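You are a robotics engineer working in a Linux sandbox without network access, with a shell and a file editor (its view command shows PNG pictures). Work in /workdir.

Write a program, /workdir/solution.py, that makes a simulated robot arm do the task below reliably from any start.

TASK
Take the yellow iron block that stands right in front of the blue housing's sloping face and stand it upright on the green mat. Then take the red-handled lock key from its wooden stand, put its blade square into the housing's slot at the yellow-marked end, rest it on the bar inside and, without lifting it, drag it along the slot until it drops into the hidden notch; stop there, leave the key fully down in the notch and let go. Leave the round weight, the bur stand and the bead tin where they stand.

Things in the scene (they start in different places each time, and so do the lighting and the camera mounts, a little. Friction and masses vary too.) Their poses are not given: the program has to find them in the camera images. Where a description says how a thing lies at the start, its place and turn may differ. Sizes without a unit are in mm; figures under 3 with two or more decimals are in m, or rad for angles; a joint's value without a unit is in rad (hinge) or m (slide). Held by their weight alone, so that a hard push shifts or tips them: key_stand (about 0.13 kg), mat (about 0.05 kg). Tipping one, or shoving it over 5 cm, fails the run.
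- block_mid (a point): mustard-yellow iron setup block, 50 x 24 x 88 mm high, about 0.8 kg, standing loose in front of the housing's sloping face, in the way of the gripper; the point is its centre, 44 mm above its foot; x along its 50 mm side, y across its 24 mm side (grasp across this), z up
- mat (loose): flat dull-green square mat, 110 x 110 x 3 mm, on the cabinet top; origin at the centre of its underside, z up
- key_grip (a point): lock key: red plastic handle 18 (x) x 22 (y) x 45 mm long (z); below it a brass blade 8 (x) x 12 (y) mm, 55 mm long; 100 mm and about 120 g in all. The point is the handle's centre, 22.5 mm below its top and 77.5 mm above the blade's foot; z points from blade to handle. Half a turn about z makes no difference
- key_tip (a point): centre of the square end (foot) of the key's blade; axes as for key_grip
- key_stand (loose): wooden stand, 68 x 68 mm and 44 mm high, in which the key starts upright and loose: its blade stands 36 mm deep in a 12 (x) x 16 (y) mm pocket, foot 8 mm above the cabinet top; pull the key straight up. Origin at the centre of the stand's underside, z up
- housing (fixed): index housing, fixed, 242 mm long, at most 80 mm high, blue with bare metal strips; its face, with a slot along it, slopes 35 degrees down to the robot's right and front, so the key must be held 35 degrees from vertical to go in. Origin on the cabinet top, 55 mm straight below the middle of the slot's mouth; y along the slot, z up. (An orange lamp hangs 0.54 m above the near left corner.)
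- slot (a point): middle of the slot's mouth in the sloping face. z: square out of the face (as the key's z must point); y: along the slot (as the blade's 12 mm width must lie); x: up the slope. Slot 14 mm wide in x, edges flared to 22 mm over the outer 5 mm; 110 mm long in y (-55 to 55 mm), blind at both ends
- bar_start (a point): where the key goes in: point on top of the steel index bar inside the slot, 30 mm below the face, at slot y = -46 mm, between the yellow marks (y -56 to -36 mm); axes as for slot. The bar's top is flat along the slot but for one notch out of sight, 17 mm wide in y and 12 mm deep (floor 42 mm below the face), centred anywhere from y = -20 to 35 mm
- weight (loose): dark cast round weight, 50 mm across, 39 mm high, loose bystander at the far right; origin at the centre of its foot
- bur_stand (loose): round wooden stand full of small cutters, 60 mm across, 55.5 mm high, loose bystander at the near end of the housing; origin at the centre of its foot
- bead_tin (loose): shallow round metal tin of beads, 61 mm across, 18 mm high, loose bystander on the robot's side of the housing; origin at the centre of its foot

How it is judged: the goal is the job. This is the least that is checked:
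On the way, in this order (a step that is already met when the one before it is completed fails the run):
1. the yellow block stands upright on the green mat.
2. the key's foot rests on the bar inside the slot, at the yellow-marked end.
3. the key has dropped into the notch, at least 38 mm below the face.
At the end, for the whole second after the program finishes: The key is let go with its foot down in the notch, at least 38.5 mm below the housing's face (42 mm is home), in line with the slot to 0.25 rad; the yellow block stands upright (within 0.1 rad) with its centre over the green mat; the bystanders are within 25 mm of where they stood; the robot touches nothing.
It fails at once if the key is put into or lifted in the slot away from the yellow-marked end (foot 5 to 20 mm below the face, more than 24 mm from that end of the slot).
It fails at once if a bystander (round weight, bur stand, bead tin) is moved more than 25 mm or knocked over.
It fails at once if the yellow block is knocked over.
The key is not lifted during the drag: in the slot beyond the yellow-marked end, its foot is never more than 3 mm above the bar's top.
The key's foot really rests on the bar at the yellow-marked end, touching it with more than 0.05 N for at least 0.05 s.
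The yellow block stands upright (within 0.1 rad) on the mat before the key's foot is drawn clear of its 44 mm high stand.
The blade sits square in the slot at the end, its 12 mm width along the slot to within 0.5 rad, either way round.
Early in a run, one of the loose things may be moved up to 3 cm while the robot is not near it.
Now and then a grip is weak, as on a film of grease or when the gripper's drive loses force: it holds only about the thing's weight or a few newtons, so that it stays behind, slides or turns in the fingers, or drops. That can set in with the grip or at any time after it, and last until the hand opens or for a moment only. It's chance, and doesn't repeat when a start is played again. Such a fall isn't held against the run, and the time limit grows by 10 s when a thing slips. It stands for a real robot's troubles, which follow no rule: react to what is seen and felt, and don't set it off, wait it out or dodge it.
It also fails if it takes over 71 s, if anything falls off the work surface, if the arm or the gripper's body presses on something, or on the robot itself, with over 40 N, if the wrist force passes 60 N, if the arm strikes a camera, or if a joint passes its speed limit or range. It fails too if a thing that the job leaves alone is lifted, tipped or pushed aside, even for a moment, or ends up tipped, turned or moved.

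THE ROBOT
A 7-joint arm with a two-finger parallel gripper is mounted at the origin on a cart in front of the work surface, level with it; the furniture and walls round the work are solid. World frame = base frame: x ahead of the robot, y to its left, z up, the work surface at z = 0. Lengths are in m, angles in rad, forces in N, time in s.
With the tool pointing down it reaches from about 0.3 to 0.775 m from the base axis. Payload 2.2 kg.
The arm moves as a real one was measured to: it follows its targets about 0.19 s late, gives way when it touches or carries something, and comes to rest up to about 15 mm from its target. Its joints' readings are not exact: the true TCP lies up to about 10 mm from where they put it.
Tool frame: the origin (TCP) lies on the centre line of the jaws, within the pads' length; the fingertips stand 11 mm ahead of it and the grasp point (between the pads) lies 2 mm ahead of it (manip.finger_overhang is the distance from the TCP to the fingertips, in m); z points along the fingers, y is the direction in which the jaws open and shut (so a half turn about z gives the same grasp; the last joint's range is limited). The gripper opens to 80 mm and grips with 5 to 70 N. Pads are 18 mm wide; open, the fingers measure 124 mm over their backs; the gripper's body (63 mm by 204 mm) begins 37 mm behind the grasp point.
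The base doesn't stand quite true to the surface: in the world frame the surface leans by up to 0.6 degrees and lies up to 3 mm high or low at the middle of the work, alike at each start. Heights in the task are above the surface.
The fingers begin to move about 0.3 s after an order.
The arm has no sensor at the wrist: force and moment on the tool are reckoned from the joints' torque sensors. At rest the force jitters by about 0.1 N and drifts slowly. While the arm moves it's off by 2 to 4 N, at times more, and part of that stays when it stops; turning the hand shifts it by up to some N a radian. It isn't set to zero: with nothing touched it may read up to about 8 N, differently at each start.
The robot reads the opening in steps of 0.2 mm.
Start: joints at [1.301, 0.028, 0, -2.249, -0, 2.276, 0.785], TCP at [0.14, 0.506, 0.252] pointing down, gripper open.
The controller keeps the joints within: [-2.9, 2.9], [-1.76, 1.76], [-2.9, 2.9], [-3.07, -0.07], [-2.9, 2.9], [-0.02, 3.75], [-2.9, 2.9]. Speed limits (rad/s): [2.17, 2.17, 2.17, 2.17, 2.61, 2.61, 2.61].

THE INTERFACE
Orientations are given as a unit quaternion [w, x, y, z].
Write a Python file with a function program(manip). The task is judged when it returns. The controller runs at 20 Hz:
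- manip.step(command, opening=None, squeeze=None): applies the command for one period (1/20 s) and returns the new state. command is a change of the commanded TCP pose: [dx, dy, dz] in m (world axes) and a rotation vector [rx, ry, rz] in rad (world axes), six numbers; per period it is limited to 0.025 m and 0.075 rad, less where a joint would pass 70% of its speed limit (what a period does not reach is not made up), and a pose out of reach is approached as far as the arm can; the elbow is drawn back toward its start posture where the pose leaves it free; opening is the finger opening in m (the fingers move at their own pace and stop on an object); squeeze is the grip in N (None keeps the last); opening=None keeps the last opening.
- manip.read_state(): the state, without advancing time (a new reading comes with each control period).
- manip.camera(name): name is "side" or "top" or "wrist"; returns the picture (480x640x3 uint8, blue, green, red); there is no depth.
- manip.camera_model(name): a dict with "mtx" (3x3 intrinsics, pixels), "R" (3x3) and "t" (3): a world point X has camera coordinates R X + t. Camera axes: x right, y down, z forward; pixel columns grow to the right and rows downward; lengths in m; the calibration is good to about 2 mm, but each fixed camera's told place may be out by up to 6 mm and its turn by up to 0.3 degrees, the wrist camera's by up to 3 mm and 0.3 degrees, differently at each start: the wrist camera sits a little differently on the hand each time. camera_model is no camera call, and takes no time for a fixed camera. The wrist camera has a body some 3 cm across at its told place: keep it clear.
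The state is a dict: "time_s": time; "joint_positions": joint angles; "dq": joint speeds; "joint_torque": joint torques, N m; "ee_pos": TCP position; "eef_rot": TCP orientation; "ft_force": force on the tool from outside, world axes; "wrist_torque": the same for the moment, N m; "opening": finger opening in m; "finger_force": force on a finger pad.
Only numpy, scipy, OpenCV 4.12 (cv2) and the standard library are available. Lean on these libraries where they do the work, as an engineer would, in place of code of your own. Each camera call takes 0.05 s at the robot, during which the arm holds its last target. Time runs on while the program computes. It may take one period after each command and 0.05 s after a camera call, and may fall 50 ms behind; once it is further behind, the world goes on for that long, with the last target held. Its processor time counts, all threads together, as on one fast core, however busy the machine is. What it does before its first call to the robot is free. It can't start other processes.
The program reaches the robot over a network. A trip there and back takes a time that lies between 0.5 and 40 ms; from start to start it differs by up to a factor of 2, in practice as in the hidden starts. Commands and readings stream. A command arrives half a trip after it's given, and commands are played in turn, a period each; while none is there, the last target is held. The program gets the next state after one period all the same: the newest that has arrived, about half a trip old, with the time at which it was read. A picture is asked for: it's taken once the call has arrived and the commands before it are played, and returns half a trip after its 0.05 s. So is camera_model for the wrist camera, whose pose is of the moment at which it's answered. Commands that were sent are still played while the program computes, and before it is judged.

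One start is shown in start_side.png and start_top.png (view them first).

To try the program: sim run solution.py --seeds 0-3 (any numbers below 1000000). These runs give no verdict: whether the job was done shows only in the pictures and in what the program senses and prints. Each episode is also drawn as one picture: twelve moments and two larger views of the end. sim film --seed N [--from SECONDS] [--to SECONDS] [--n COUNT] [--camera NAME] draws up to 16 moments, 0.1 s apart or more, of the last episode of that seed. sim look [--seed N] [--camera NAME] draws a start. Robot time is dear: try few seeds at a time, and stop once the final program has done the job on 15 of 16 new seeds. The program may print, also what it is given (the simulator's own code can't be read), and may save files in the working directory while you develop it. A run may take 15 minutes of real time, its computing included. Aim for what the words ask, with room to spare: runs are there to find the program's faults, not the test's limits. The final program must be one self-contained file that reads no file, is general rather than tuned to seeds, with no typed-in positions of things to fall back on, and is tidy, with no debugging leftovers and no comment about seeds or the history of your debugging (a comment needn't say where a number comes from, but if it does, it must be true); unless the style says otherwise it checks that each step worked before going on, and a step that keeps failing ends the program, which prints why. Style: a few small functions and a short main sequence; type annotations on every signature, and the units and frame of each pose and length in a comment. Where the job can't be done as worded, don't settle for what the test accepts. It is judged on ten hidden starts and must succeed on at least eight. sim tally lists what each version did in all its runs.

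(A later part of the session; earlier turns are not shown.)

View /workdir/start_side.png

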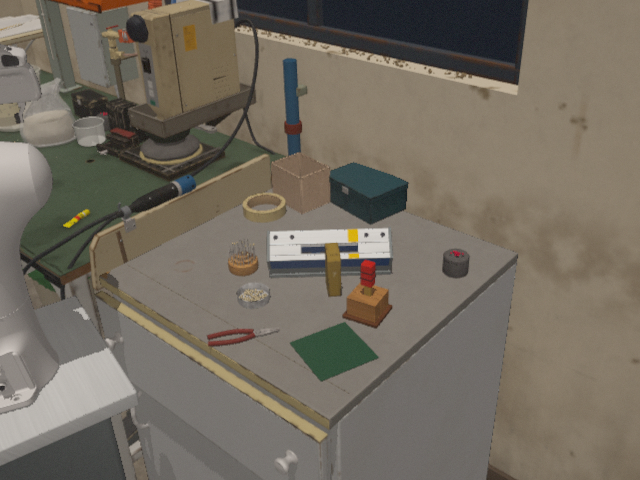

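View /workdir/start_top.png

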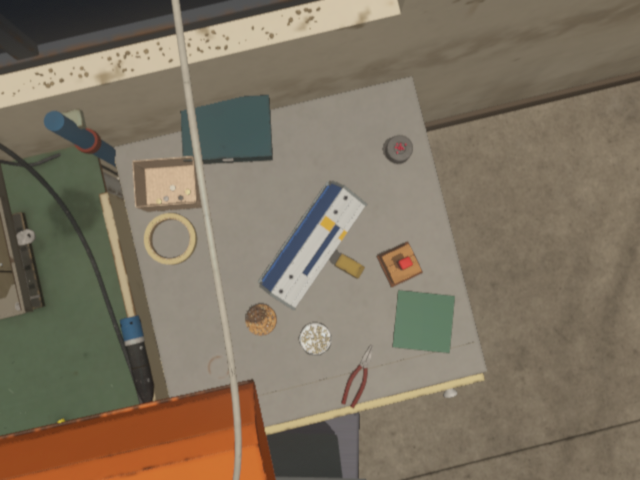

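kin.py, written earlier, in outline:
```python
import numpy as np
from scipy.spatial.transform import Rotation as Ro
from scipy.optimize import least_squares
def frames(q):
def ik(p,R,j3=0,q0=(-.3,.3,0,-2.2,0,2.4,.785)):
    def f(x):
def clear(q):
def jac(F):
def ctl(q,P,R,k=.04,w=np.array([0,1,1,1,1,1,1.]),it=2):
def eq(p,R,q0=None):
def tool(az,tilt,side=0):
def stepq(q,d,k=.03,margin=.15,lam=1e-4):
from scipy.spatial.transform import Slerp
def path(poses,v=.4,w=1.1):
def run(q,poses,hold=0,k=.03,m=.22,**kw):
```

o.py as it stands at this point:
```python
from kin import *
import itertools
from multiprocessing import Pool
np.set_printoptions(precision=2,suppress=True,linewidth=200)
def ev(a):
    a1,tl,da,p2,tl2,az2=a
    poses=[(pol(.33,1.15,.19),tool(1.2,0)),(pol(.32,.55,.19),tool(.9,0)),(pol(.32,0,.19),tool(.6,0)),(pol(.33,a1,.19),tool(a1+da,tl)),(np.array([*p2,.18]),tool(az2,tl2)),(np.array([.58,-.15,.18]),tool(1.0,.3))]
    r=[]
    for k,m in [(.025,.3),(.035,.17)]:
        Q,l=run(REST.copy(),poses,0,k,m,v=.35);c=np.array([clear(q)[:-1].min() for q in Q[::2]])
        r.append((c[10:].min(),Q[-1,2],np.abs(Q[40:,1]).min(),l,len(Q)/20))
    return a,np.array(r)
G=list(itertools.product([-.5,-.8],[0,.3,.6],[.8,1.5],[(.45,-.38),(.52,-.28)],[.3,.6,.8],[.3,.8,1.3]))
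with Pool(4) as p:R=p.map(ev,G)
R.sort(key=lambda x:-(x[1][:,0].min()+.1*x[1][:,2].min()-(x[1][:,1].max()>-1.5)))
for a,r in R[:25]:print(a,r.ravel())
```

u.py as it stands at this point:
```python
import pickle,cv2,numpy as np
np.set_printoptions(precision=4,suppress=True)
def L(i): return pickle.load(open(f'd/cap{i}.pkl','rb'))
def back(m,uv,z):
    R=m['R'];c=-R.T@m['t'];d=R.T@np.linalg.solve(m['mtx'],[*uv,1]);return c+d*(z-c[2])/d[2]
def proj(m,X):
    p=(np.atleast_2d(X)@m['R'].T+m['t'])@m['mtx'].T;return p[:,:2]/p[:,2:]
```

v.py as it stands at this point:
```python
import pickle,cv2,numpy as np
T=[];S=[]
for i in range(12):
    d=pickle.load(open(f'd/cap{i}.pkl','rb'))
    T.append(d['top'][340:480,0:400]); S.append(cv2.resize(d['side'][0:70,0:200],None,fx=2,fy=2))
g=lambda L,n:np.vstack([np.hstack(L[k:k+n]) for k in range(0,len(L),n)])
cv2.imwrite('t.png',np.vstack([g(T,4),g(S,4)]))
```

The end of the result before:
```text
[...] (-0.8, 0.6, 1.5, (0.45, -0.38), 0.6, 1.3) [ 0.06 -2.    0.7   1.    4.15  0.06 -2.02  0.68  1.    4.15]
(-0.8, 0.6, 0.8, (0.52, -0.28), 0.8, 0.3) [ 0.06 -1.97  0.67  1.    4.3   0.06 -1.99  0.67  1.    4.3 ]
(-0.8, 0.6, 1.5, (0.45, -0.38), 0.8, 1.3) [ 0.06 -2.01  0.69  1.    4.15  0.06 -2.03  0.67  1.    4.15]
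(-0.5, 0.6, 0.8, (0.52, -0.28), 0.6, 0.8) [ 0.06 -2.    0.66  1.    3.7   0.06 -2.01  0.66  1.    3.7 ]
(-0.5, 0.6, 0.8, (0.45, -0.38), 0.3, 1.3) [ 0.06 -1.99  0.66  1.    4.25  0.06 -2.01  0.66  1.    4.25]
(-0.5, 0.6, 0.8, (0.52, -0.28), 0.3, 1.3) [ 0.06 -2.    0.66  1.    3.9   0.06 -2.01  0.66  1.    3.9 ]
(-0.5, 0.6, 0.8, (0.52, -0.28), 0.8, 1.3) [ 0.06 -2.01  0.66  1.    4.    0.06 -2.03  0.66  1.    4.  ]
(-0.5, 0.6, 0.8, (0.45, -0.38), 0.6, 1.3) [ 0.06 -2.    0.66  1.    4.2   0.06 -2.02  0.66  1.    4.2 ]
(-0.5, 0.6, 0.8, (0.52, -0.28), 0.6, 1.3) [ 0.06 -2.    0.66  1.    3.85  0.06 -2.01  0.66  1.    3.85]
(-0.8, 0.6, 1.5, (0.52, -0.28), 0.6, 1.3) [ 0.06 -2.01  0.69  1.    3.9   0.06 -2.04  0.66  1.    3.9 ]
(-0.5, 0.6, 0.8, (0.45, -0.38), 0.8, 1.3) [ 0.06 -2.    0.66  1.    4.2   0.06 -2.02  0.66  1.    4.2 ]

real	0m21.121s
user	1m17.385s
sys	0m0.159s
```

```bash
cd /workdir; cat > o.py <<'E'
from kin import *
np.set_printoptions(precision=2,suppress=True,linewidth=200)
for poses in ([(pol(.33,1.1,.19),tool(1.2,0)),(pol(.32,.5,.19),tool(.9,0)),(pol(.33,-.1,.19),tool(.8,0.15)),(pol(.40,-.6,.18),tool(.6,.6)),(np.array([.52,-.26,.18]),tool(.9,.6)),(np.array([.58,-.15,.18]),tool(1.0,.3))],):
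  for k,m in [(.03,.22),(.035,.1)]:
    Q,l=run(REST.copy(),poses,20,k,m,v=.3,w=.9)
    for i in range(0,len(Q),5):print(i/20,frames(Q[i])[-1][:3,3],Q[i],(clear(Q[i])*1000).round(),np.abs((Q[i]-Q[i-1])/VL).max().round(2))
E
python3 o.py
```

```text
0.0 [0.14 0.5  0.25] [ 1.3   0.02 -0.   -2.26  0.    2.28  0.78] [161.  70.  27.  76.  84.  33.  27. -28.] 26.65
0.25 [0.14 0.46 0.24] [ 1.28 -0.08 -0.02 -2.42 -0.    2.34  0.78] [172.  86.  38.  90.  95.  51.  41. -14.] 0.64
0.5 [0.15 0.38 0.22] [ 1.25 -0.23 -0.04 -2.65 -0.02  2.42  0.76] [187. 111.  55. 112. 111.  77.  65.   6.] 0.59
0.75 [0.15 0.31 0.2 ] [ 1.2  -0.38 -0.08 -2.87 -0.05  2.48  0.74] [204. 140.  75. 134. 130. 104.  91.  27.] 0.54
1.0 [0.19 0.25 0.19] [ 1.06 -0.48 -0.16 -2.96 -0.12  2.48  0.69] [219. 172.  76. 123. 129. 102.  92.  33.] 0.41
1.25 [0.24 0.2  0.19] [ 0.91 -0.51 -0.26 -2.97 -0.2   2.47  0.62] [227. 198.  66.  98. 105.  92.  88.  33.] 0.41
1.5 [0.28 0.14 0.19] [ 0.76 -0.5  -0.36 -2.96 -0.27  2.47  0.55] [229. 215.  57.  74.  80.  89.  89.  33.] 0.41
1.75 [0.3  0.07 0.19] [ 0.59 -0.58 -0.49 -3.   -0.38  2.51  0.39] [239. 252.  82.  82.  89.  94.  94.  33.] 0.42
2.0 [ 0.32 -0.    0.19] [ 0.47 -0.58 -0.65 -2.99 -0.44  2.54  0.21] [241. 251. 101.  81.  89.  95.  96.  37.] 0.45
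2.25 [ 0.33 -0.08  0.19] [ 0.39 -0.59 -0.87 -2.97 -0.45  2.63  0.  ] [243. 254. 139.  91.  98. 102. 104.  92.] 0.7
2.5 [ 0.33 -0.15  0.18] [ 0.41 -0.63 -1.18 -2.92 -0.4   2.72 -0.25] [246. 270. 194. 120. 126. 124. 131. 177.] 0.86
2.75 [ 0.33 -0.22  0.18] [ 0.51 -0.73 -1.48 -2.8  -0.33  2.72 -0.46] [254. 301. 256. 178. 183. 173. 182. 273.] 0.64
3.0 [ 0.4  -0.24  0.18] [ 0.88 -0.7  -1.65 -2.58 -0.21  2.67 -0.55] [243. 256. 235. 177. 170. 192. 200. 301.] 0.96
3.25 [ 0.47 -0.25  0.18] [ 1.21 -0.73 -1.84 -2.33 -0.18  2.57 -0.61] [231. 219. 232. 191. 182. 226. 234. 343.] 0.84
3.5 [ 0.53 -0.23  0.18] [ 1.48 -0.73 -1.96 -2.15 -0.22  2.5  -0.57] [213. 176. 215. 178. 176. 225. 233. 339.] 0.59
3.75 [ 0.57 -0.17  0.18] [ 1.73 -0.63 -2.05 -2.11 -0.32  2.48 -0.38] [181. 112. 158. 121. 119. 173. 182. 265.] 0.6
4.0 [ 0.58 -0.15  0.18] [ 1.81 -0.62 -2.07 -2.08 -0.38  2.44 -0.3 ] [171.  96. 145. 106. 104. 160. 168. 244.] 0.07
4.25 [ 0.58 -0.15  0.18] [ 1.8  -0.64 -2.06 -2.08 -0.41  2.44 -0.28] [174. 101. 149. 109. 107. 161. 169. 244.] 0.06
4.5 [ 0.58 -0.15  0.18] [ 1.78 -0.66 -2.04 -2.08 -0.44  2.43 -0.26] [176. 106. 152. 111. 109. 162. 170. 244.] 0.05
4.75 [ 0.58 -0.15  0.18] [ 1.77 -0.67 -2.03 -2.08 -0.46  2.42 -0.25] [178. 109. 155. 113. 111. 163. 171. 244.] 0.04
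0.0 [0.14 0.5  0.25] [ 1.3   0.02 -0.   -2.26  0.    2.28  0.78] [161.  70.  27.  76.  84.  33.  27. -28.] 26.74
0.25 [0.14 0.46 0.24] [ 1.28 -0.08 -0.02 -2.42 -0.    2.34  0.78] [172.  86.  38.  90.  95.  51.  41. -14.] 0.64
0.5 [0.15 0.38 0.22] [ 1.25 -0.23 -0.04 -2.65 -0.01  2.42  0.76] [187. 111.  55. 112. 111.  77.  65.   6.] 0.59
0.75 [0.15 0.31 0.2 ] [ 1.19 -0.38 -0.08 -2.87 -0.05  2.48  0.74] [204. 140.  75. 134. 130. 104.  91.  27.] 0.54
1.0 [0.19 0.25 0.19] [ 1.06 -0.48 -0.15 -2.96 -0.11  2.48  0.68] [220. 172.  76. 123. 130. 102.  92.  33.] 0.44
1.25 [0.24 0.2  0.19] [ 0.89 -0.51 -0.24 -2.97 -0.19  2.47  0.61] [227. 198.  67.  98. 105.  92.  88.  33.] 0.41
1.5 [0.28 0.14 0.19] [ 0.73 -0.5  -0.32 -2.96 -0.24  2.48  0.52] [229. 216.  58.  74.  80.  89.  89.  33.] 0.48
1.75 [0.3  0.07 0.19] [ 0.56 -0.57 -0.45 -3.01 -0.34  2.51  0.37] [239. 252.  82.  80.  87.  94.  94.  33.] 0.41
2.0 [ 0.32 -0.    0.19] [ 0.44 -0.57 -0.61 -2.99 -0.4   2.55  0.19] [241. 249.  99.  78.  85.  94.  95.  37.] 0.46
2.25 [ 0.33 -0.08  0.19] [ 0.35 -0.57 -0.82 -2.98 -0.39  2.65 -0.04] [241. 249. 133.  85.  91. 100. 102.  92.] 0.72
2.5 [ 0.33 -0.15  0.18] [ 0.37 -0.59 -1.11 -2.93 -0.27  2.74 -0.34] [242. 257. 180. 106. 110. 117. 124. 177.] 0.77
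2.75 [ 0.33 -0.22  0.18] [ 0.49 -0.65 -1.41 -2.81 -0.11  2.74 -0.61] [247. 277. 233. 162. 163. 165. 173. 273.] 0.75
3.0 [ 0.4  -0.24  0.18] [ 0.86 -0.6  -1.62 -2.6  -0.01  2.69 -0.7 ] [235. 231. 212. 163. 154. 188. 195. 300.] 1.0
3.25 [ 0.47 -0.25  0.18] [ 1.24 -0.64 -1.86 -2.34 -0.02  2.58 -0.72] [224. 195. 213. 180. 172. 223. 230. 342.] 1.0
3.5 [ 0.53 -0.23  0.18] [ 1.52 -0.67 -2.   -2.16 -0.11  2.51 -0.64] [205. 158. 201. 170. 170. 222. 230. 339.] 0.59
3.75 [ 0.57 -0.17  0.18] [ 1.77 -0.59 -2.09 -2.12 -0.24  2.49 -0.43] [174.  99. 148. 114. 113. 170. 179. 265.] 0.58
4.0 [ 0.58 -0.15  0.18] [ 1.84 -0.59 -2.11 -2.08 -0.33  2.45 -0.33] [167.  87. 138. 100.  99. 158. 166. 244.] 0.11
4.25 [ 0.58 -0.15  0.18] [ 1.81 -0.62 -2.08 -2.08 -0.38  2.44 -0.3 ] [171.  95. 144. 105. 103. 160. 168. 244.] 0.09
4.5 [ 0.58 -0.15  0.18] [ 1.8  -0.64 -2.06 -2.08 -0.41  2.44 -0.28] [174. 101. 149. 108. 107. 161. 169. 244.] 0.07
4.75 [ 0.58 -0.15  0.18] [ 1.78 -0.66 -2.04 -2.08 -0.44  2.43 -0.26] [176. 106. 153. 111. 110. 162. 170. 244.] 0.06
```

```bash
cd /workdir; cat > o.py <<'E'
from kin import *
np.set_printoptions(precision=2,suppress=True,linewidth=200)
for p,az in [((.575,.07),48),((.575,.07),60),((.575,.07),75),((.65,-.07),48),((.65,-.07),75),((.58,-.03),48)]:
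 for phi in (0,12,-15,-35):
  a=np.radians(az);R=tool(a,np.radians(35));s=np.array([np.sin(a),-np.cos(a),0]);Rt=tool(a,np.radians(35+phi))
  at=lambda y,h:np.array([*p,.055])+s*y-R[:,2]*h
  q=eq(np.array([.55,-.2,.17]),tool(a,0),np.array([1.8,-.7,-2.1,-2.,-.6,2.3,.7]));o=[]
  for tgt,hold,v in [(at(.044,.115),50,.2),(at(.044,.048),20,.04),(at(-.035,.048),40,.02),(at(-.035,.11),0,.1)]:
    Q,l=run(q,[(tgt,Rt)],hold,v=v,w=.7);q=Q[-1];o.append(f'{min(clear(x).min() for x in Q[::3])*1000:4.0f} {l:.1f} j5 {q[4]:5.2f} j6 {q[5]:.2f} |')
  print(p,az,phi,*o)
E
python3 o.py
```

```text
(0.575, 0.07) 48 0   75 0.5 j5 -0.32 j6 2.99 |   43 0.1 j5 -0.07 j6 3.11 |   22 0.0 j5  0.31 j6 3.27 |    3 0.4 j5  0.31 j6 3.16 |
(0.575, 0.07) 48 12  109 0.4 j5 -0.12 j6 3.12 |  109 0.1 j5  0.17 j6 3.22 |  108 0.0 j5  0.34 j6 3.42 |   68 0.2 j5  0.37 j6 3.31 |
(0.575, 0.07) 48 -15   62 0.3 j5 -0.66 j6 2.71 |   45 0.1 j5 -0.79 j6 2.77 |   28 0.0 j5 -0.93 j6 2.88 |   32 0.3 j5 -0.75 j6 2.82 |
(0.575, 0.07) 48 -35   51 0.3 j5 -0.85 j6 2.24 |   43 0.1 j5 -0.98 j6 2.25 |   33 0.0 j5 -0.98 j6 2.34 |   23 0.2 j5 -0.85 j6 2.33 |
(0.575, 0.07) 60 0   94 0.3 j5 -0.30 j6 2.79 |   68 0.1 j5 -0.20 j6 2.91 |   47 0.0 j5  0.10 j6 3.08 |   30 0.3 j5  0.13 j6 2.95 |
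(0.575, 0.07) 60 12  127 0.3 j5 -0.09 j6 2.86 |  113 0.1 j5  0.08 j6 2.97 |  109 0.0 j5  0.31 j6 3.14 |   79 0.2 j5  0.34 j6 3.01 |
(0.575, 0.07) 60 -15   74 0.2 j5 -0.60 j6 2.59 |   55 0.1 j5 -0.70 j6 2.67 |   36 0.0 j5 -0.68 j6 2.84 |   31 0.3 j5 -0.54 j6 2.75 |
(0.575, 0.07) 60 -35   56 0.3 j5 -0.86 j6 2.21 |   41 0.1 j5 -0.98 j6 2.23 |   38 0.0 j5 -0.98 j6 2.34 |   28 0.2 j5 -0.85 j6 2.32 |
(0.575, 0.07) 75 0  112 0.2 j5 -0.31 j6 2.53 |   87 0.1 j5 -0.30 j6 2.66 |   77 0.1 j5 -0.11 j6 2.82 |   62 0.2 j5 -0.05 j6 2.69 |
(0.575, 0.07) 75 12  127 0.3 j5 -0.13 j6 2.55 |  121 0.1 j5 -0.07 j6 2.67 |  119 0.0 j5  0.12 j6 2.81 |  104 0.2 j5  0.16 j6 2.68 |
(0.575, 0.07) 75 -15   85 0.2 j5 -0.58 j6 2.43 |   62 0.1 j5 -0.65 j6 2.53 |   54 0.0 j5 -0.59 j6 2.70 |   44 0.2 j5 -0.47 j6 2.60 |
(0.575, 0.07) 75 -35   50 0.3 j5 -0.88 j6 2.17 |   38 0.1 j5 -0.98 j6 2.21 |   39 0.0 j5 -0.99 j6 2.34 |   37 0.2 j5 -0.86 j6 2.30 |
(0.65, -0.07) 48 0  127 0.3 j5 -0.44 j6 2.65 |  125 0.1 j5 -0.40 j6 2.75 |   94 0.0 j5 -0.19 j6 2.95 |   94 0.2 j5 -0.14 j6 2.86 |
(0.65, -0.07) 48 12  127 0.3 j5 -0.22 j6 2.76 |  154 0.1 j5 -0.10 j6 2.85 |  140 0.0 j5  0.13 j6 3.03 |  140 0.2 j5  0.16 j6 2.93 |
(0.65, -0.07) 48 -15  127 0.3 j5 -0.70 j6 2.43 |  112 0.1 j5 -0.77 j6 2.50 |   97 0.0 j5 -0.78 j6 2.66 |   98 0.2 j5 -0.68 j6 2.60 |
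(0.65, -0.07) 48 -35   86 0.4 j5 -0.91 j6 2.06 |   86 0.1 j5 -0.99 j6 2.09 |   79 0.1 j5 -0.99 j6 2.21 |   79 0.2 j5 -0.90 j6 2.18 |
(0.65, -0.07) 75 0  127 0.4 j5 -0.46 j6 2.17 |  146 0.0 j5 -0.47 j6 2.28 |  143 0.1 j5 -0.36 j6 2.47 |  143 0.1 j5 -0.31 j6 2.35 |
(0.65, -0.07) 75 12  127 0.3 j5 -0.31 j6 2.15 |  174 0.0 j5 -0.31 j6 2.26 |  173 0.1 j5 -0.17 j6 2.44 |  173 0.1 j5 -0.14 j6 2.33 |
(0.65, -0.07) 75 -15  121 0.4 j5 -0.66 j6 2.13 |  117 0.0 j5 -0.70 j6 2.23 |  115 0.1 j5 -0.65 j6 2.41 |  116 0.1 j5 -0.57 j6 2.32 |
(0.65, -0.07) 75 -35   74 0.5 j5 -0.93 j6 1.99 |   82 0.0 j5 -0.99 j6 2.06 |   82 0.1 j5 -0.99 j6 2.20 |   86 0.1 j5 -0.91 j6 2.14 |
(0.58, -0.03) 48 0  127 0.3 j5 -0.32 j6 2.82 |  105 0.1 j5 -0.19 j6 2.94 |   80 0.0 j5  0.13 j6 3.11 |   64 0.3 j5  0.16 j6 2.99 |
(0.58, -0.03) 48 12  127 0.3 j5 -0.11 j6 2.91 |  153 0.1 j5  0.09 j6 3.01 |  144 0.0 j5  0.32 j6 3.19 |  117 0.2 j5  0.35 j6 3.06 |
(0.58, -0.03) 48 -15  113 0.4 j5 -0.63 j6 2.61 |   95 0.1 j5 -0.72 j6 2.69 |   72 0.0 j5 -0.72 j6 2.85 |   62 0.3 j5 -0.57 j6 2.76 |
(0.58, -0.03) 48 -35   94 0.2 j5 -0.86 j6 2.21 |   82 0.1 j5 -0.98 j6 2.23 |   76 0.0 j5 -0.99 j6 2.34 |   59 0.2 j5 -0.85 j6 2.32 |
```

```bash
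cd /workdir; cat > e5.py <<'E'
import numpy as np, cv2, pickle,os
from collections import deque
from scipy.spatial.transform import Rotation as Rot, Slerp
np.set_printoptions(precision=3,suppress=True,linewidth=200)
def pose(p,R=None):
    T=np.eye(4);T[:3,3]=p
    if R is not None:T[:3,:3]=R.as_matrix()
    return T
def hand(p,az,lean=0): return pose(p,Rot.from_euler('ZYX',[az,-lean,np.pi]))
def diff(a,b): return np.r_[a[:3,3]-b[:3,3],Rot.from_matrix(a[:3,:3]@b[:3,:3].T).as_rotvec()]
SC=np.array([1,1,1,.2,.2,.2])
class Arm:
    def __init__(s,m):
        s.m=m;s.state=m.read_state();s.ref=s.tcp;s.past=deque([s.ref]*7,7);s.log=[]
    @property
    def tcp(s): return pose(s.state['ee_pos'],Rot.from_quat(s.state['eef_rot'],scalar_first=True))
    def step(s,ref,gain=.2,**g):
        T=s.tcp;E=np.array([diff(p,T) for p in list(s.past)[:5]]);e=np.clip(0,E.min(0),E.max(0))
        s.state=s.m.step(diff(ref,s.ref)+gain*e,**g);s.ref=ref;s.past.append(ref);s.log.append((s.state,ref))
    def move(s,*poses,v=.3,w=.9,tol=.0015,**g):
        A=np.array([s.ref,*poses]);D=np.array([diff(b,a) for a,b in zip(A,A[1:])])
        T=np.r_[0,np.cumsum(np.maximum(np.linalg.norm(D[:,:3],axis=1)/v,np.linalg.norm(D[:,3:],axis=1)/w)+1e-6)]
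        n=int(T[-1]*20)+1;u=np.minimum(np.cumsum(np.convolve(np.ones(n)/n,np.ones(6)/6)),1)*T[-1];S=Slerp(T,Rot.from_matrix(A[:,:3,:3]))
        for t in u:s.step(pose([np.interp(t,T,A[:,i,3]) for i in range(3)],S(t)),**g)
        for i in range(30):
            s.step(s.ref);e=np.linalg.norm(diff(s.ref,s.tcp)*SC)
            if e<tol and i>3:break
        print(round(s.state['time_s'],2),i,diff(s.ref,s.tcp)*1000,s.state['joint_positions'],s.state['ft_force'])
def back(m,uv,z):
    R=m['R'];c=-R.T@m['t'];d=R.T@np.linalg.solve(m['mtx'],[*uv,1]);return c+d*(z-c[2])/d[2]
def pol(r,a,z):return np.array([r*np.cos(a),r*np.sin(a),z])
def program(manip):
    a=Arm(manip);pics={}
    def pic(n,c=('wrist',)):
        pics[n]={'s':a.state,**{n:manip.camera(n) for n in c},**{n+'_m':manip.camera_model(n) for n in c}}
    pic('start',('top','side'));d=pics['start'];h=cv2.cvtColor(d['top'],cv2.COLOR_BGR2HSV)
    def blobs(m,z):
        n,l,st,ce=cv2.connectedComponentsWithStats(m);return [back(d['top_m'],ce[k],z) for k in np.argsort(-st[:,4]) if k and 220<ce[k][0]<520 and 80<ce[k][1]<400]
    b,m1,m2=blobs(cv2.inRange(h,(18,125,70),(32,255,255)),.075)[:3]
    k=blobs(cv2.inRange(h,(0,160,130),(4,255,255))|cv2.inRange(h,(175,170,130),(180,255,255)),.1)[0]
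    az=np.arctan2(*(m1-m2)[[1,0]])
    a.move(hand(pol(.33,1.1,.19),1.2),hand(pol(.32,.5,.19),.9),hand(pol(.33,-.1,.19),.8,.15),hand(pol(.4,-.6,.18),.6,.6),hand([.52,-.26,.18],.9,.6),hand([.58,-.15,.18],1,.3),tol=1)
    if a.state['joint_positions'][2]>-1.6:return
    a.move(hand([*b[:2],.15],az));pic('block',('wrist','side','top'))
    a.move(hand([*b[:2],.12],az));pic('block2')
    a.move(hand([*b[:2],.16],az),hand([*k[:2],.16],az,.2));pic('key',('wrist','side','top'))
    a.move(hand([*k[:2],.135],az-.8,.2));pic('key2')
    n=np.array([-np.cos(az)*.574,-np.sin(az)*.574,.819]);m=m1*.4+m2*.6;m[2]=.055
    a.move(hand([*k[:2],.17],az-.8,.2),hand(m+n*.15,az,.82));pic('slot',('wrist','side','top'))
    a.move(hand(m+n*.11,az,.82));pic('slot2')
    i=0
    while os.path.exists(f'/workdir/d/look{i}.pkl'): i+=1
    pickle.dump((pics,a.log),open(f'/workdir/d/look{i}.pkl','wb'))
E
sim run e5.py --seeds 0-1
```

```text
seed 0: ran (20.13 s)
  peaks (forces smoothed over 0.04 s; joint_speed as a share of its limit): {'wrist_N': 3.02, 'joint_speed': 0.74}
  printed:
    4.36 4 [ -7.424 -16.335  -3.013 -39.734  13.728  -4.417] [ 1.808 -0.659 -2.044 -2.073 -0.381  2.445 -0.284] [ 3.646  2.293 -1.603]
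    6.76 29 [-2.16   0.44   0.335 -2.561 -1.945  0.513] [ 2.055 -0.519 -2.003 -2.272 -0.7    2.373  0.387] [ 2.497  2.272 -4.03 ]
    8.83 29 [-1.957 -0.924  1.674 -4.53   6.561  0.422] [ 2.087 -0.623 -2.051 -2.263 -0.853  2.391  0.484] [ 3.688  1.386 -2.761]
    11.8 29 [  0.679   3.231  -1.529   7.695 -13.82   10.129] [ 1.356 -0.659 -1.912 -2.23  -0.639  2.369 -0.289] [ 5.716  1.767 -2.415]
    14.62 29 [-0.037 -1.248  1.024 -5.525 13.595 -0.887] [ 1.498 -0.524 -2.109 -2.343 -0.685  2.688  0.548] [ 7.412 -4.789 -2.652]
    17.69 29 [ 1.002  2.66   0.41  16.237 -7.805  3.52 ] [ 1.618 -0.929 -1.871 -2.366 -0.31   2.88  -0.356] [1.729 0.515 2.233]
    18.77 9 [ 0.953  0.233 -0.56  -0.643  2.07   0.318] [ 1.762 -0.939 -1.967 -2.335 -0.169  2.969 -0.483] [3.592 0.516 2.125]
seed 1: ran (19.37 s)
  peaks (forces smoothed over 0.04 s; joint_speed as a share of its limit): {'wrist_N': 3.03, 'joint_speed': 0.74}
  printed:
    4.36 4 [ -7.423 -16.338  -3.012 -39.733  13.723  -4.422] [ 1.808 -0.659 -2.044 -2.073 -0.381  2.445 -0.284] [-1.199 -1.676 -3.878]
    6.56 29 [-1.137  0.983 -0.814  1.569 -1.058 -8.089] [ 2.181 -0.899 -2.172 -1.626 -0.826  2.067 -0.212] [ 1.443 -0.156 -1.561]
    7.68 10 [ 0.379 -0.459 -0.379 -1.376  1.647 -1.971] [ 2.171 -0.968 -2.164 -1.632 -0.904  2.09  -0.169] [ 0.858 -2.669 -0.286]
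    10.1 29 [  1.81    3.016   1.909 -10.135   2.211   2.601] [ 1.639 -0.782 -1.917 -2.133 -0.719  2.298 -0.319] [-0.124 -3.744 -1.409]
    12.93 29 [ 0.618 -1.62   0.501 -4.255  5.381  3.826] [ 1.775 -0.61  -2.112 -2.243 -0.739  2.607  0.525] [-4.439 -3.486 -2.155]
    15.94 28 [ 0.025  0.684 -0.979 -2.047 -1.626 -3.366] [ 1.825 -1.267 -1.88  -1.599 -0.395  2.147 -0.664] [-0.9   -4.595 -4.469]
    18.02 29 [-2.323 -1.544  1.45  -6.585  1.877 -0.016] [ 1.895 -1.262 -1.961 -1.607 -0.34   2.237 -0.707] [-1.927 -3.479 -4.631]
seed 0 drawn, picture: /workdir/pics/film_18_0.png
seed 1 drawn, picture: /workdir/pics/film_18_1.png
2 run
```

```bash
cd /workdir; cat > v.py <<'E'
from u import *
from kin import *
import sys
np.set_printoptions(precision=1,suppress=True,linewidth=200)
g=lambda L,n:np.vstack([np.hstack(L[k:k+n]) for k in range(0,len(L),n)])
for i in (0,1):
    p,log=pickle.load(open(f'd/look{i}.pkl','rb'))
    cv2.imwrite(f'w{i}.png',g([p[n]['wrist'] for n in ['block','block2','key','key2','slot','slot2']]+[p['block']['side'],p['block']['top'],p['slot']['side']],3))
p,log=pickle.load(open(f'd/look0.pkl','rb'))
from e5 import diff,pose
np.set_printoptions(precision=1,suppress=True,linewidth=200)
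for s,r in log[170:290:2]:
    print(round(s['time_s'],2),diff(r,pose(s['ee_pos'],Ro.from_quat(s['eef_rot'],scalar_first=True)))*1000,s['joint_positions']*1000)
E
python3 v.py
```

View /workdir/w0.png

View /workdir/w1.png

```text
8.9 [ -0.6   2.9   3.6 -11.3 -11.4  -4. ] [ 1628.4  -855.7 -1884.7 -2105.   -792.6  2234.8  -279.2]
9.0 [ -0.9  -6.1   1.7 -11.5  -8.6 -15.4] [ 1635.5  -844.  -1880.8 -2116.3  -783.9  2244.   -279.2]
9.1 [ -1.7 -11.8  -0.5  -6.5  -5.1 -22.3] [ 1642.7  -828.8 -1879.8 -2123.6  -775.7  2253.   -279.2]
9.2 [ -1.9 -13.1  -2.9   0.6  -2.1 -22.6] [ 1644.7  -813.4 -1879.9 -2128.5  -768.8  2260.5  -279.2]
9.3 [ -2.2 -11.7  -4.9   6.9  -0.2 -18.2] [ 1644.6  -801.1 -1881.  -2129.5  -762.5  2264.8  -279.2]
9.4 [-2.  -8.1 -5.4 11.3  0.5 -9.2] [ 1643.5  -791.1 -1886.2 -2129.5  -756.4  2270.2  -279.2]
9.5 [-1.  -3.2 -4.2 12.8 -0.3  2.7] [ 1641.2  -784.8 -1894.4 -2129.5  -751.3  2276.4  -279.5]
9.6 [ 0.3  1.5 -2.  10.6 -1.1 11.4] [ 1638.5  -782.7 -1903.4 -2129.5  -746.3  2282.4  -283.7]
9.7 [ 1.5  4.9  0.4  6.2 -1.7 15. ] [ 1637.   -782.7 -1911.3 -2129.5  -740.6  2287.5  -291.5]
9.8 [ 2.1  6.3  1.8  1.7 -1.8 14.2] [ 1636.9  -782.7 -1916.5 -2129.6  -734.6  2290.9  -300.2]
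9.9 [ 2.2  5.9  2.  -2.8 -0.8 10.8] [ 1636.9  -782.7 -1917.5 -2130.1  -728.7  2292.9  -307.9]
10.0 [ 2.1  4.7  2.  -7.1  1.   6.7] [ 1637.   -782.6 -1917.5 -2131.4  -723.6  2295.6  -314.5]
10.1 [  1.8   3.    1.9 -10.1   2.2   2.6] [ 1638.8  -782.  -1917.5 -2132.5  -719.2  2297.7  -319.1]
10.38 [  0.   -2.   -0.7  -7.4   2.6 -27.7] [ 1649.5  -773.1 -1917.5 -2132.8  -711.4  2298.9  -321.1]
10.47 [ -0.4  -2.6  -3.   -7.    3.9 -78.5] [ 1650.8  -769.5 -1917.9 -2133.3  -708.   2301.4  -321.1]
10.57 [  -1.    -2.1   -5.4   -8.1    7.  -141. ] [ 1652.9  -762.5 -1923.7 -2136.3  -701.1  2313.9  -308.4]
10.68 [  -1.3   -0.9   -6.2   -8.2    8.5 -179.2] [ 1658.1  -750.7 -1937.3 -2143.3  -695.5  2338.4  -264.7]
10.78 [  -1.3   -0.    -5.5   -7.4    7.3 -195.4] [ 1667.6  -734.8 -1957.  -2154.1  -691.4  2370.6  -197. ]
10.88 [  -0.9    0.2   -4.5   -5.9    3.6 -202.3] [ 1680.6  -716.  -1979.2 -2166.6  -688.2  2404.1  -116.9]
10.97 [  -0.4   -0.2   -3.9   -3.4   -1.2 -205.6] [ 1696.4  -695.1 -2002.2 -2179.3  -685.9  2436.7   -30.1]
11.07 [  -0.1   -0.6   -3.7   -0.3   -5.8 -207.1] [ 1714.4  -673.4 -2025.9 -2191.4  -685.1  2468.2    60.7]
11.18 [   0.1   -1.    -3.7    2.    -9.5 -207.4] [ 1734.1  -652.  -2050.5 -2202.7  -685.1  2498.9   153.6]
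11.28 [   0.3   -1.1   -3.1    2.7  -11.8 -184.7] [ 1754.8  -631.8 -2076.  -2213.2  -685.1  2529.1   247.3]
11.38 [   0.5   -1.1   -1.9    2.   -12.9 -139. ] [ 1774.8  -614.1 -2100.5 -2222.5  -685.1  2556.3   333.9]
11.47 [  0.7  -1.1  -0.6   1.  -12.8 -83.1] [ 1789.7  -600.7 -2118.5 -2229.7  -685.1  2576.5   400.4]
11.57 [  0.8  -1.   -0.3  -0.1 -11.4 -45. ] [ 1796.   -592.6 -2126.9 -2234.4  -685.1  2588.4   439.9]
11.68 [  0.7  -0.4  -0.8  -0.7  -8.9 -27.8] [ 1796.2  -589.6 -2128.6 -2236.3  -686.2  2594.2   457.5]
11.78 [  0.1   0.1  -1.    0.9  -5.8 -20.1] [ 1796.2  -589.4 -2129.5 -2236.4  -692.1  2598.1   468.9]
11.88 [ -0.3   0.6  -1.2   3.6  -2.8 -12.7] [ 1796.2  -589.4 -2130.2 -2236.5  -700.5  2601.5   482. ]
11.97 [-0.5  0.8 -1.2  6.  -0.7 -4.8] [ 1796.2  -589.4 -2130.7 -2237.3  -709.3  2604.5   496.5]
12.07 [-0.5  0.6 -1.   8.1  0.2  1.6] [ 1796.2  -589.4 -2130.8 -2238.4  -717.1  2606.2   509.4]
12.18 [-0.1  0.5 -0.6 10.  -0.1  5.8] [ 1795.9  -589.4 -2130.8 -2239.6  -723.4  2606.7   518.6]
12.28 [ 0.5  0.9 -0.2 11.7 -0.8  7.7] [ 1794.7  -589.4 -2130.8 -2240.8  -728.   2606.7   523.6]
12.38 [ 1.2  1.6  0.1 13.2 -1.2  7.9] [ 1792.7  -589.4 -2130.8 -2241.9  -731.3  2606.7   524.7]
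12.47 [ 1.8  2.6  0.4 14.2 -1.5  8. ] [ 1790.5  -589.7 -2130.7 -2242.7  -733.6  2606.7   524.7]
12.57 [ 1.9  2.8  0.5 12.8 -0.8  7.8] [ 1787.4  -592.  -2128.6 -2242.9  -735.4  2606.7   524.7]
12.68 [1.6 1.9 0.5 8.6 1.  7. ] [ 1783.4  -596.6 -2123.9 -2242.9  -736.7  2606.7   524.7]
12.78 [1.2 0.4 0.4 3.1 2.9 5.8] [ 1779.4  -602.2 -2118.5 -2242.9  -737.7  2606.7   524.7]
12.88 [ 0.8 -1.   0.5 -2.1  4.6  4.5] [ 1776.1  -607.6 -2113.7 -2242.9  -738.7  2606.7   524.7]
13.04 [ 0.4 -2.5  3.1 -7.6  6.7  2.4] [ 1771.9  -614.2 -2108.3 -2242.9  -741.1  2606.7   524.7]
13.14 [ 0.2 -2.9 15.1 -9.5  8.   2.1] [ 1769.6  -616.2 -2105.6 -2242.9  -741.8  2606.7   524.7]
13.24 [-0.3 -3.5 31.6 -8.3 11.   5.8] [ 1758.3  -616.6 -2091.3 -2242.8  -741.8  2604.    524.7]
13.34 [  9.4  -5.1  22.2  31.8 -23.   71.7] [ 1726.9  -616.6 -2050.2 -2240.7  -738.1  2582.8   521.7]
13.44 [ 16.8  -4.2   9.4  74.  -47.3 114.1] [ 1692.   -617.1 -2005.7 -2231.5  -723.5  2560.8   481.7]
13.54 [ 21.9  -1.1   1.1 112.6 -62.8 133.9] [ 1673.6  -630.7 -1982.8 -2212.5  -707.   2548.1   409.3]
13.64 [ 24.8   1.   -2.  135.3 -72.7 142. ] [ 1667.1  -669.1 -1972.  -2183.8  -691.6  2538.1   321.3]
13.74 [ 26.4   1.8  -1.9 144.1 -79.1 144.5] [ 1666.2  -727.6 -1964.4 -2147.6  -676.6  2524.9   225.3]
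13.84 [ 27.5   2.1  -0.3 143.8 -83.3 145.1] [ 1666.2  -797.5 -1955.  -2106.3  -659.3  2505.8   124. ]
13.94 [ 28.8   2.3   1.3 137.7 -86.2 145. ] [ 1666.5  -872.5 -1942.4 -2060.8  -637.4  2478.9    18.5]
14.04 [ 29.8   2.4   2.5 129.4 -88.3 144.4] [ 1670.6  -947.7 -1928.6 -2009.8  -611.1  2443.6   -88.7]
14.14 [ 30.3   1.8   3.2 121.9 -90.1 143.1] [ 1681.9 -1019.8 -1915.  -1952.   -582.3  2400.7  -194.6]
14.24 [ 30.2   0.5   3.4 117.3 -91.7 141.1] [ 1701.  -1086.6 -1902.  -1887.9  -552.6  2351.   -297.5]
14.34 [ 27.   -1.2   3.1 105.  -84.4 121.4] [ 1727.2 -1147.5 -1889.7 -1817.4  -522.6  2294.9  -397.2]
14.44 [ 20.3  -2.3   2.5  81.6 -66.9  85. ] [ 1758.3 -1201.3 -1879.1 -1743.2  -494.3  2237.1  -487.5]
14.54 [ 11.4  -2.5   2.9  51.5 -43.9  43.1] [ 1788.5 -1243.7 -1872.5 -1677.1  -471.9  2190.2  -556.4]
14.64 [  4.5  -2.5   4.4  28.7 -27.3  17. ] [ 1811.  -1271.4 -1870.7 -1631.5  -457.3  2162.9  -598.4]
14.74 [  0.9  -2.5   5.6  15.9 -18.8   7.1] [ 1822.3 -1285.1 -1870.7 -1609.5  -448.5  2152.6  -618.4]
14.84 [ -0.3  -2.2   5.1   8.7 -13.4   3.5] [ 1825.1 -1288.5 -1870.7 -1602.1  -440.2  2149.5  -629.5]
14.94 [-1.1 -1.4  3.3  2.8 -7.3  2. ] [ 1825.1 -1288.5 -1869.6 -1598.3  -431.   2148.2  -638.9]
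15.04 [-1.9 -0.7  1.1 -3.1 -1.   0.6] [ 1825.1 -1288.5 -1868.1 -1594.7  -422.2  2147.1  -647.7]
```

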